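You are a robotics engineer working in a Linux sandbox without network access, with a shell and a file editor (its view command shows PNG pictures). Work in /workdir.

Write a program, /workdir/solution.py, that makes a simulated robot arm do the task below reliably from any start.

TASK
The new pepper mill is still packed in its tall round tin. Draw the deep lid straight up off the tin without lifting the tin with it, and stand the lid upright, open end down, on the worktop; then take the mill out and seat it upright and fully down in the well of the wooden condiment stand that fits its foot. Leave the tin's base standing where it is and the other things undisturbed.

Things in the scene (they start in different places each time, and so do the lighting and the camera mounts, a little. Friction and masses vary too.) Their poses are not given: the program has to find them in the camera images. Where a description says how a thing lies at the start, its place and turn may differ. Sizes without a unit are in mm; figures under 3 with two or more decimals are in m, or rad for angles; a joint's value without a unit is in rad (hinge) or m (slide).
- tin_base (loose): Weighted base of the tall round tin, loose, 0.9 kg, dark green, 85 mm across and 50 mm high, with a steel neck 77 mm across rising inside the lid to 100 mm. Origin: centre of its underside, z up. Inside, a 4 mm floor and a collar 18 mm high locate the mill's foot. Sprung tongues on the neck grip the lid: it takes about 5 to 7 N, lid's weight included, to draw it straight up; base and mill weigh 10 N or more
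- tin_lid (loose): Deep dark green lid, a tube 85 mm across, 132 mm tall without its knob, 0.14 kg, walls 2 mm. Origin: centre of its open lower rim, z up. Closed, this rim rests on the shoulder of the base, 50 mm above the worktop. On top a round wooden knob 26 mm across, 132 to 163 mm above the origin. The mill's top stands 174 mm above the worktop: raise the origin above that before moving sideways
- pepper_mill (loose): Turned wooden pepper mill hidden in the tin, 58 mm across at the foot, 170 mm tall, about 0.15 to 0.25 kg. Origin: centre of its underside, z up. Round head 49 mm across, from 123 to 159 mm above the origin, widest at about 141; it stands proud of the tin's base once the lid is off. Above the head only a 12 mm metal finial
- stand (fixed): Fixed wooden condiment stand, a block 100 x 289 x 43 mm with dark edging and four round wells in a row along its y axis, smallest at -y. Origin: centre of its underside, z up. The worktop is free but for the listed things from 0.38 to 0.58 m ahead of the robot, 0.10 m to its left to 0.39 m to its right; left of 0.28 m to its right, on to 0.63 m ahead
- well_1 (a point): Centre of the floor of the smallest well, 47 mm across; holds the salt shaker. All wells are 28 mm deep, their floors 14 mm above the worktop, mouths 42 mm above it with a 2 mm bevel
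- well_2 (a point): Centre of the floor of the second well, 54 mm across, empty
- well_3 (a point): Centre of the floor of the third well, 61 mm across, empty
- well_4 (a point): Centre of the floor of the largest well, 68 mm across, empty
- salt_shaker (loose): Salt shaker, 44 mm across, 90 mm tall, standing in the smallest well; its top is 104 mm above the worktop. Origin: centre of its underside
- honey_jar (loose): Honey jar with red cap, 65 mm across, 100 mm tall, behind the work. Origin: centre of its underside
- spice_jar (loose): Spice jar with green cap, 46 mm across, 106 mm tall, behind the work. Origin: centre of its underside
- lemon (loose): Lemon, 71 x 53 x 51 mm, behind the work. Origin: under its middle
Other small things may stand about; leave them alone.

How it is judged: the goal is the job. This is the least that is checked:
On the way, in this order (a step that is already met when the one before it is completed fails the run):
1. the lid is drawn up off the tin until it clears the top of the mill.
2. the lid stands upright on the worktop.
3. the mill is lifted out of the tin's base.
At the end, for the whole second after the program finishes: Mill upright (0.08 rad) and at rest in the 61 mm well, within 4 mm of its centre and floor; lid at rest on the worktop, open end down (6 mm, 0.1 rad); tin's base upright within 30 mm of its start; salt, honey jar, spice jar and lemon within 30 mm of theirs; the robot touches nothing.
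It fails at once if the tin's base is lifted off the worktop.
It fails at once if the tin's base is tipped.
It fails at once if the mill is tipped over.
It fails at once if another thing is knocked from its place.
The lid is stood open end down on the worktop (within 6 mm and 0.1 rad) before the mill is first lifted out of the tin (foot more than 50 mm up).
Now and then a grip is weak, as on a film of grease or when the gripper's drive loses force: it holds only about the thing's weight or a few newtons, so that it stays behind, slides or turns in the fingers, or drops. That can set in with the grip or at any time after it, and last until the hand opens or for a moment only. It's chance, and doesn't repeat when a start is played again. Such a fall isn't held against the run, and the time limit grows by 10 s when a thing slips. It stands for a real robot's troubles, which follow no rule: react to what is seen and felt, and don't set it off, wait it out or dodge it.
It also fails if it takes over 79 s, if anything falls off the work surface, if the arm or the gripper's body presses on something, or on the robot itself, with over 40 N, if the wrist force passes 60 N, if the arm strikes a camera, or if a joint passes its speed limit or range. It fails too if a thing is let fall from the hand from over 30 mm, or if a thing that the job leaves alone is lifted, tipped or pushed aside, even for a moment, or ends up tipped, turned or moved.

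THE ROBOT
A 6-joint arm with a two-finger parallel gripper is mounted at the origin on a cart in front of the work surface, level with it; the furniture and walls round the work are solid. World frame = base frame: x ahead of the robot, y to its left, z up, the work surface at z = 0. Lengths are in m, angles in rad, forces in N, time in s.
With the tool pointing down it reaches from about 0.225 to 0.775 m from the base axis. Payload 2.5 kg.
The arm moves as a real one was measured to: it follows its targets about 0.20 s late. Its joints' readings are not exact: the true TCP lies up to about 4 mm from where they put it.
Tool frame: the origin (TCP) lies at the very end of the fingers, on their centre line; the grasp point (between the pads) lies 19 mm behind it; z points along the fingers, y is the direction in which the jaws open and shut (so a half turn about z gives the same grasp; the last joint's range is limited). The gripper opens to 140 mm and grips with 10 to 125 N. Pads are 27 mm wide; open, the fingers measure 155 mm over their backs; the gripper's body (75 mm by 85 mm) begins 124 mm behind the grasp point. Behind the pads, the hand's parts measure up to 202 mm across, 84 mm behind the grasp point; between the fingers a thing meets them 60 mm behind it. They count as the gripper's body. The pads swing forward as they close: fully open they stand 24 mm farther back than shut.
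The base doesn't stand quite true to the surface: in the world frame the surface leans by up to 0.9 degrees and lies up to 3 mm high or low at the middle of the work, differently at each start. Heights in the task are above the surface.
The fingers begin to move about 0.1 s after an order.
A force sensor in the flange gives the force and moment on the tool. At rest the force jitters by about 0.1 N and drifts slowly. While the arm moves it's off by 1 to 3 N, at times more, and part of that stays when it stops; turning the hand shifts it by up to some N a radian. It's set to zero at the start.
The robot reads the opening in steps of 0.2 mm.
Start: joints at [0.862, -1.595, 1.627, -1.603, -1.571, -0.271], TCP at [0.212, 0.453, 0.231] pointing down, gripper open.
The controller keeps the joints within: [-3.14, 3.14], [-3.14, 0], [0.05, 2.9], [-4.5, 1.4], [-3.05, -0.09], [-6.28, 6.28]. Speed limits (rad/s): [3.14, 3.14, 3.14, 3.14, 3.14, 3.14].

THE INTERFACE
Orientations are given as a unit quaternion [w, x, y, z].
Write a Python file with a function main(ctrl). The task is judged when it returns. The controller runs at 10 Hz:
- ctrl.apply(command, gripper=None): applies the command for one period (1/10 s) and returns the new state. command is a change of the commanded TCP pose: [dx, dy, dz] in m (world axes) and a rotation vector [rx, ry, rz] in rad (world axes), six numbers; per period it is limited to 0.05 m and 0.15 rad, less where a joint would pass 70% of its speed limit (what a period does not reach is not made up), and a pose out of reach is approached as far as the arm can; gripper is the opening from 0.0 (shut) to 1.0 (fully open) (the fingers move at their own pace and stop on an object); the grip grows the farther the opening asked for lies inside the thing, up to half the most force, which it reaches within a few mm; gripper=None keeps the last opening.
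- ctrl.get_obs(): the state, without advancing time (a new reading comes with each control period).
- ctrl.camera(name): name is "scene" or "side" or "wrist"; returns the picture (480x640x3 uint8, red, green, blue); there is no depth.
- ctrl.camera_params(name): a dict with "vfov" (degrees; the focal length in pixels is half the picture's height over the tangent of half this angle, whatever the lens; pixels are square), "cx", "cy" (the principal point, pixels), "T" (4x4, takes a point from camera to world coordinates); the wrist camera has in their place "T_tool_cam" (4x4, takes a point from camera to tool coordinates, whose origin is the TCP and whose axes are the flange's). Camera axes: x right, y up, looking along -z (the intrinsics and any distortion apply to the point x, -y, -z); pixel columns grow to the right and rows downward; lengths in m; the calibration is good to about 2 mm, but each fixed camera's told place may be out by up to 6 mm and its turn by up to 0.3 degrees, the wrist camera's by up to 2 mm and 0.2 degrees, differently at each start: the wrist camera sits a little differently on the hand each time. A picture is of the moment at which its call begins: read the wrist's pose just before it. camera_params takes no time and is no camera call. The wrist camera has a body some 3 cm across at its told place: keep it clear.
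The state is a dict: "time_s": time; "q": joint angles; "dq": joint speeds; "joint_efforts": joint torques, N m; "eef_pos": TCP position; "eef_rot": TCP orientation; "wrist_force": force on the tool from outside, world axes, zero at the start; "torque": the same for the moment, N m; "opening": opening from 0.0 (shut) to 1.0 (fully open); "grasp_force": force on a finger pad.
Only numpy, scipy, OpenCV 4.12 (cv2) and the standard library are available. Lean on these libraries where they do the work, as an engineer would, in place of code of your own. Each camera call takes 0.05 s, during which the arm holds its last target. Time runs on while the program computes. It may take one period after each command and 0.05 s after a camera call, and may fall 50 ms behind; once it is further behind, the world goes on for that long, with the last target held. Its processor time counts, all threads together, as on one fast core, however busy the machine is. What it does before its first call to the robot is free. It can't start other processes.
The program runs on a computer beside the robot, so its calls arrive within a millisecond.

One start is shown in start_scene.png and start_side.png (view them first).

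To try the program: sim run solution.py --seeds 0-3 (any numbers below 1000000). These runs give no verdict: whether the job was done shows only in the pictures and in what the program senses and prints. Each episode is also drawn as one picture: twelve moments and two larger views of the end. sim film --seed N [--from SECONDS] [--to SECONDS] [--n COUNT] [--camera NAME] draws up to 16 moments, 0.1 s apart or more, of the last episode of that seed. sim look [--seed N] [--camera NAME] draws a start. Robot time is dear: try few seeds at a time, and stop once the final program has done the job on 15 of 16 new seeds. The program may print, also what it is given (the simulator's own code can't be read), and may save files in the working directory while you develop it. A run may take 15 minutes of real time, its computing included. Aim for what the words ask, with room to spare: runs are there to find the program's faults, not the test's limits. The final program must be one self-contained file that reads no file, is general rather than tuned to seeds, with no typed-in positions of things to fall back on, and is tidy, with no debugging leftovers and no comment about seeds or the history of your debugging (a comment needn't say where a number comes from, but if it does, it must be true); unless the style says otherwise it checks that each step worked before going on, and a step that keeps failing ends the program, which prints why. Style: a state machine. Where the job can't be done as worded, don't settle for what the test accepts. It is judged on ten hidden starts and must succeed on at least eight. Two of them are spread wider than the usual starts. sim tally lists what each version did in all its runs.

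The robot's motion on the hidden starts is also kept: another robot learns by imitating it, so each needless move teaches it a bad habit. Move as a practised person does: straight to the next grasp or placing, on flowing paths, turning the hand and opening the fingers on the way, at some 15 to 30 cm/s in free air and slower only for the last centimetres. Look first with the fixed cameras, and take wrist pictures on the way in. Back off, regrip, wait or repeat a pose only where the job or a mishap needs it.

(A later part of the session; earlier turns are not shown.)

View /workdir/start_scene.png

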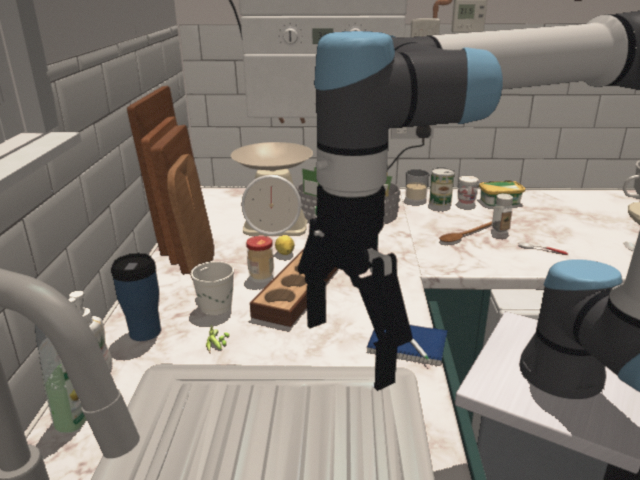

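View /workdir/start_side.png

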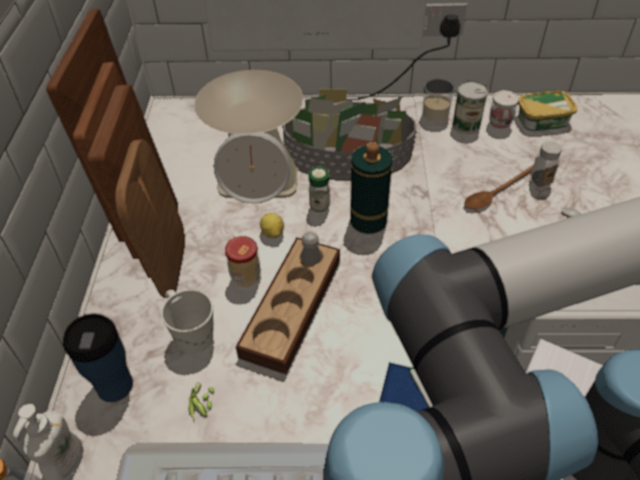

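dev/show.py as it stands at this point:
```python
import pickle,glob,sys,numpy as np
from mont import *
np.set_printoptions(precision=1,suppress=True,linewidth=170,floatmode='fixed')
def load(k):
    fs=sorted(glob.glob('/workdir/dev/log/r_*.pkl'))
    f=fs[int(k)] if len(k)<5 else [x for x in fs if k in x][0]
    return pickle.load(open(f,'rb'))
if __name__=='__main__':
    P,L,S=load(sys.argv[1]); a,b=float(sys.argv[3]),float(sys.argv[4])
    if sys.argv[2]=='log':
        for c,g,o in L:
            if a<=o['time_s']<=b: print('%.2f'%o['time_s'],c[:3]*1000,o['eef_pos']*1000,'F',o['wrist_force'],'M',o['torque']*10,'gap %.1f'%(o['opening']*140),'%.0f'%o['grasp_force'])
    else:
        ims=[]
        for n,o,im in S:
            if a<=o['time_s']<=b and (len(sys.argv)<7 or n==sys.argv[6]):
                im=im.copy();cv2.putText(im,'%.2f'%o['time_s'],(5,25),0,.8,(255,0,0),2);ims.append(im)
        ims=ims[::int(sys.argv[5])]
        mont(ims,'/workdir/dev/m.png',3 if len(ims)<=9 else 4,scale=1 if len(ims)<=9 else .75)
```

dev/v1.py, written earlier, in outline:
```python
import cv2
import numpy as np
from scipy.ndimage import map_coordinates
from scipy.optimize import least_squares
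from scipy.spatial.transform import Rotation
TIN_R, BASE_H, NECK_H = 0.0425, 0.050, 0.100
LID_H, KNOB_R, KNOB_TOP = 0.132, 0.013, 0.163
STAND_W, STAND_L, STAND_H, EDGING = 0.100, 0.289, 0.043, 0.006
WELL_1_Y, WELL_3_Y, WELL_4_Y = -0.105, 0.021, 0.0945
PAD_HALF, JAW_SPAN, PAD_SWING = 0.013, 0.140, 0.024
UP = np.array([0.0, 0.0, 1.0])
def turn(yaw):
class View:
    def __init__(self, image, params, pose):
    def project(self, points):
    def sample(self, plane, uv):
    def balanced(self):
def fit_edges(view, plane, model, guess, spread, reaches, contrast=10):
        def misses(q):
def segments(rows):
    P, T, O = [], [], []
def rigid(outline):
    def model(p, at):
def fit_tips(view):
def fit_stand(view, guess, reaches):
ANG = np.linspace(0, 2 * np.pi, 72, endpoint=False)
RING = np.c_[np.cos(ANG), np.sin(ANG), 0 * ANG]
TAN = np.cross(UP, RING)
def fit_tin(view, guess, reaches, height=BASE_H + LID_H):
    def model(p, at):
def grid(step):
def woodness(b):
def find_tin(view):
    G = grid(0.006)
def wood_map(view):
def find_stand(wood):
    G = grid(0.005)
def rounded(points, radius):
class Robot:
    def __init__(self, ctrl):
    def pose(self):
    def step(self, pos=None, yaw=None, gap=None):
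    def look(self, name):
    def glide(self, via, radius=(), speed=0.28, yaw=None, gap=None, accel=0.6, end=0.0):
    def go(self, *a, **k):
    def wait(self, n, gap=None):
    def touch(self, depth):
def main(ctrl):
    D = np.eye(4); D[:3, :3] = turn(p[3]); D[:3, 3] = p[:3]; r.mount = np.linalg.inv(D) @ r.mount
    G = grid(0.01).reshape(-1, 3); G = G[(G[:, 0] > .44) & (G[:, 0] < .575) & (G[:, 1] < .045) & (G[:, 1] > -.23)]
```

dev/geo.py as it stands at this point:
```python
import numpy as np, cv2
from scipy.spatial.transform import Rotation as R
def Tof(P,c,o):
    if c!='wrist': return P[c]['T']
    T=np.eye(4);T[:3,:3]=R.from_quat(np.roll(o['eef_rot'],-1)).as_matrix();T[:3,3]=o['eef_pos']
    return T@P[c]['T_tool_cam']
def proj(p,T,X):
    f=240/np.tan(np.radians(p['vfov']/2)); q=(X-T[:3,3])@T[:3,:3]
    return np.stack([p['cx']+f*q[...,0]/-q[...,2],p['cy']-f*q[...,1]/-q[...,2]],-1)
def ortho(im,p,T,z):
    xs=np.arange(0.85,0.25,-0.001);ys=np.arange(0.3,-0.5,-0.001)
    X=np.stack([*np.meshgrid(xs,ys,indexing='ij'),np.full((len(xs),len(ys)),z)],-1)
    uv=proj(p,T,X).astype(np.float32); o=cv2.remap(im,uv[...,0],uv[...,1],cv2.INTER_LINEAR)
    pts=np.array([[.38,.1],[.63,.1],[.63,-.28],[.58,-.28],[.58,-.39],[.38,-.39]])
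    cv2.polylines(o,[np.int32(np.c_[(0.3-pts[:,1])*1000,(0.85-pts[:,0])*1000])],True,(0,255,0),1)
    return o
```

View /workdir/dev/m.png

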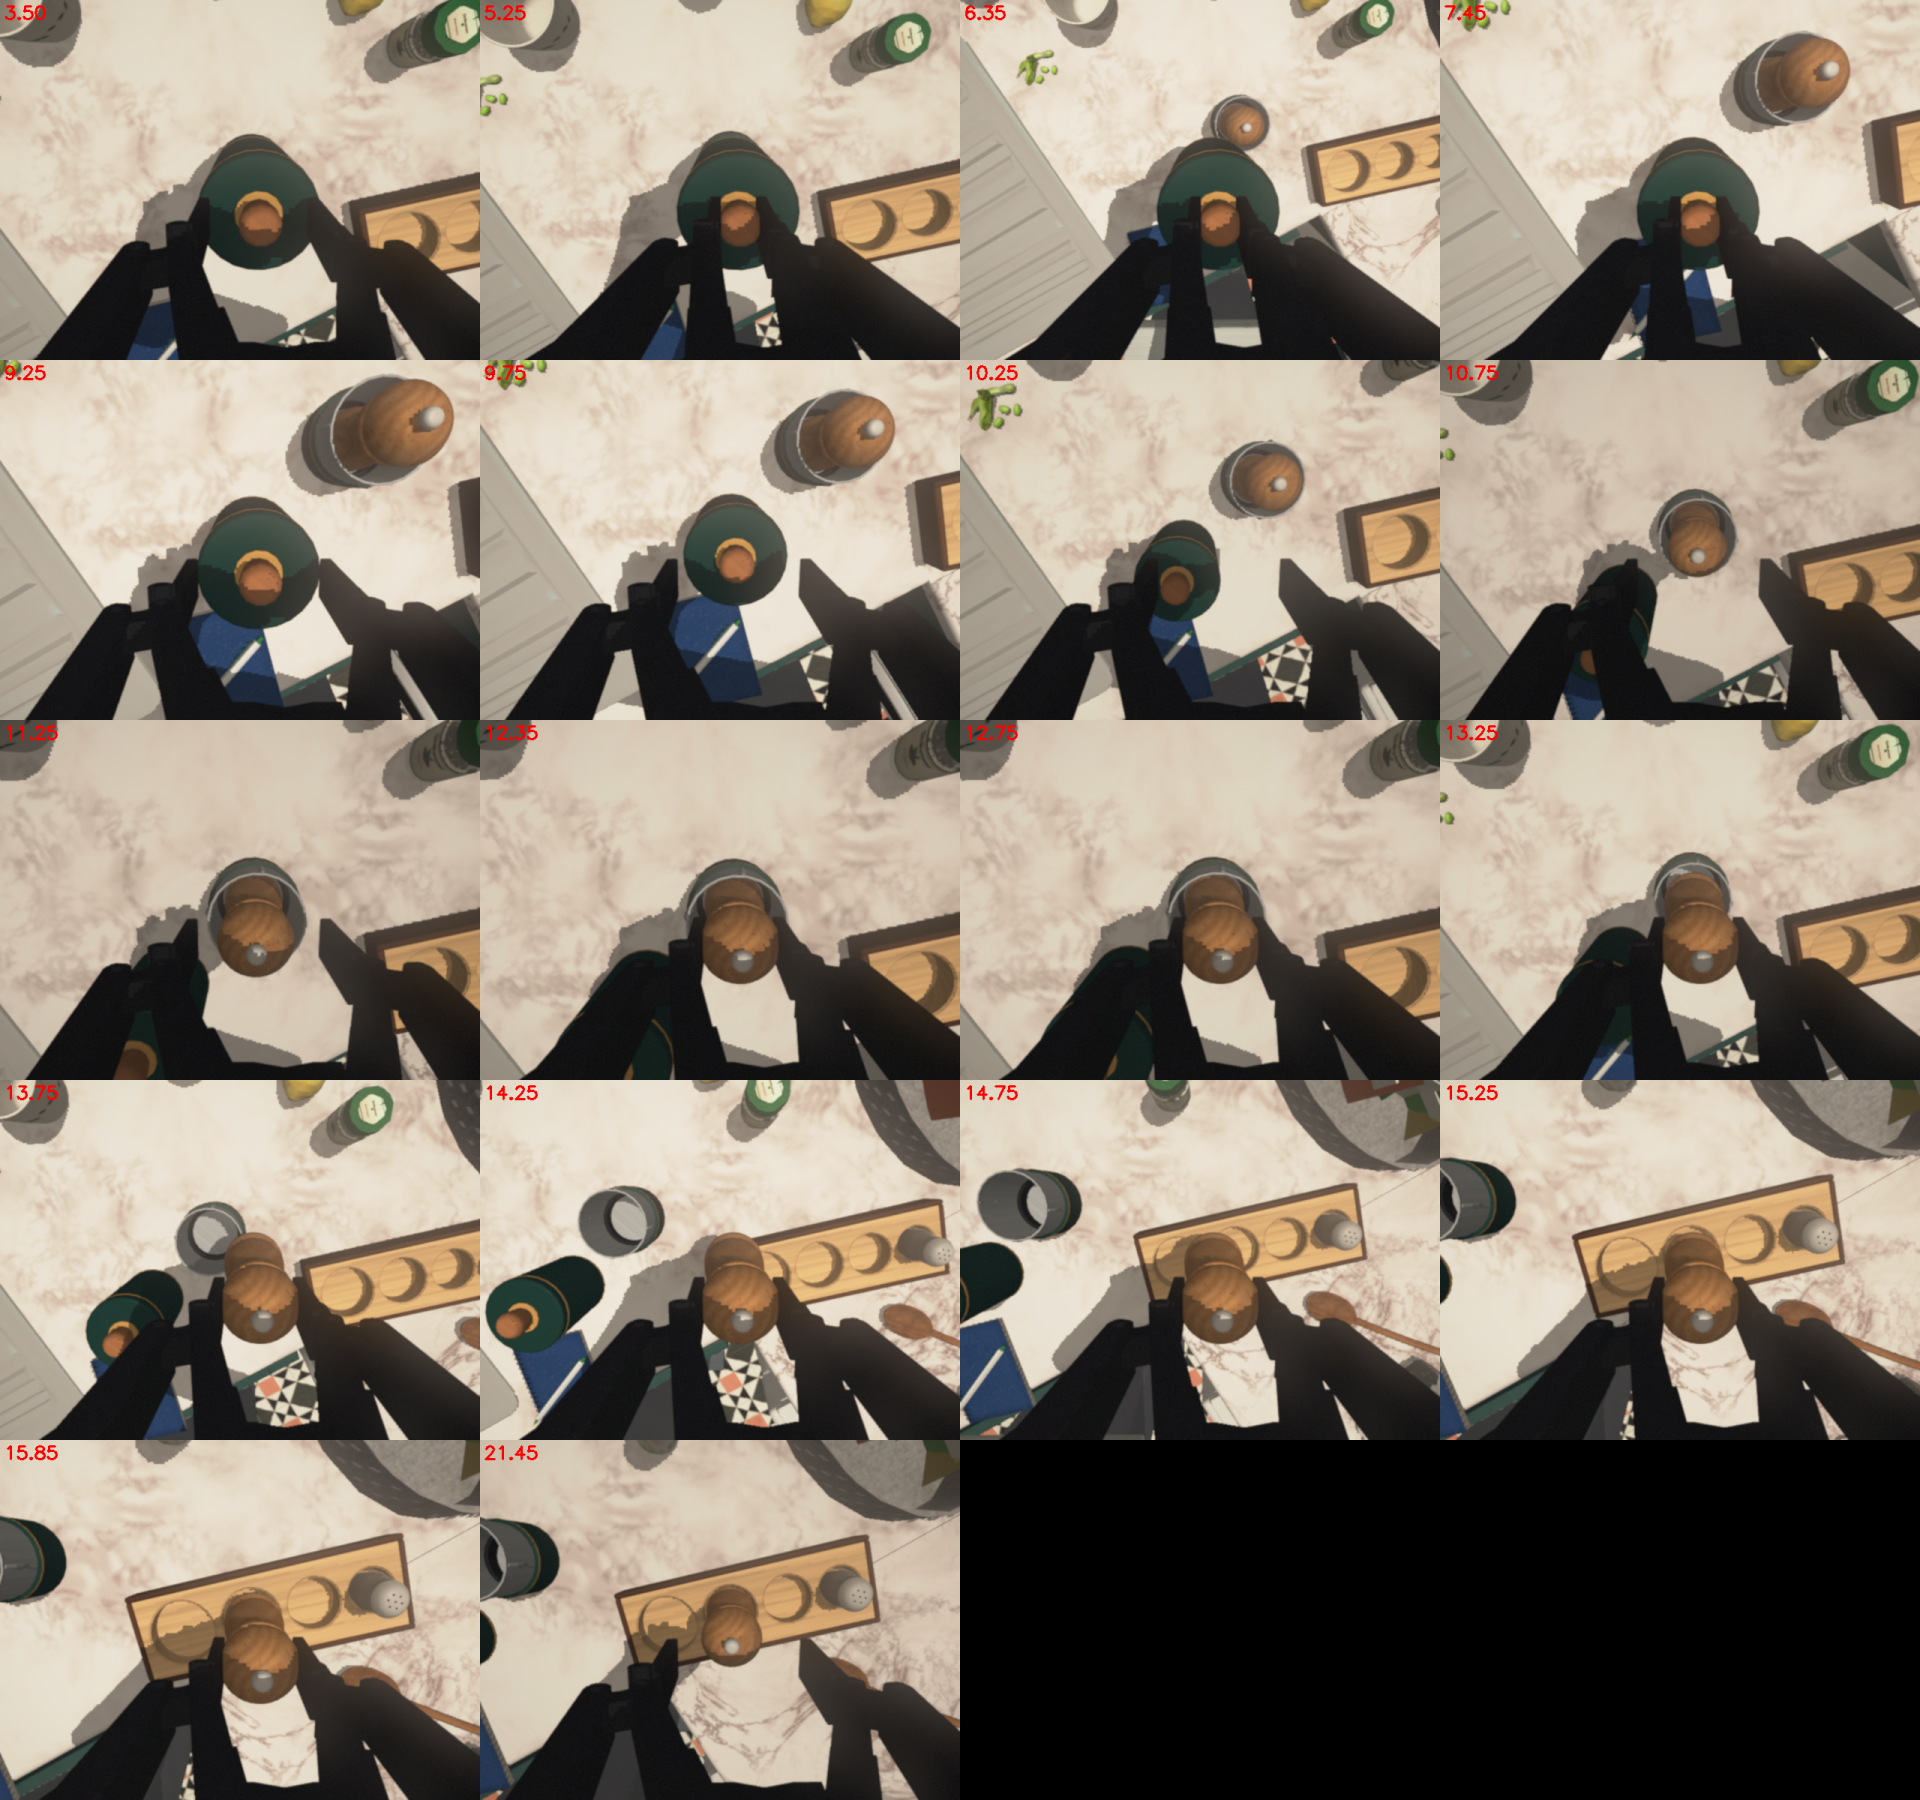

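```bash
cd /workdir/dev; cat > t4.py <<'E'
from show import *;from v1 import *;from geo import Tof
P,L,S=load('0');ims=[];ws=[]
for c,o,im in S[1:8]:
    v=View(im,P[c],Tof(P,c,o));w=wood_map(v)
    ims.append(np.hstack([cv2.resize(im,(368,276)),cv2.resize(np.dstack([np.uint8(w*255)]*3),(552,276))]))
mont(ims,'m.png',2)
E
python3 t4.py
```

View /workdir/dev/m.png

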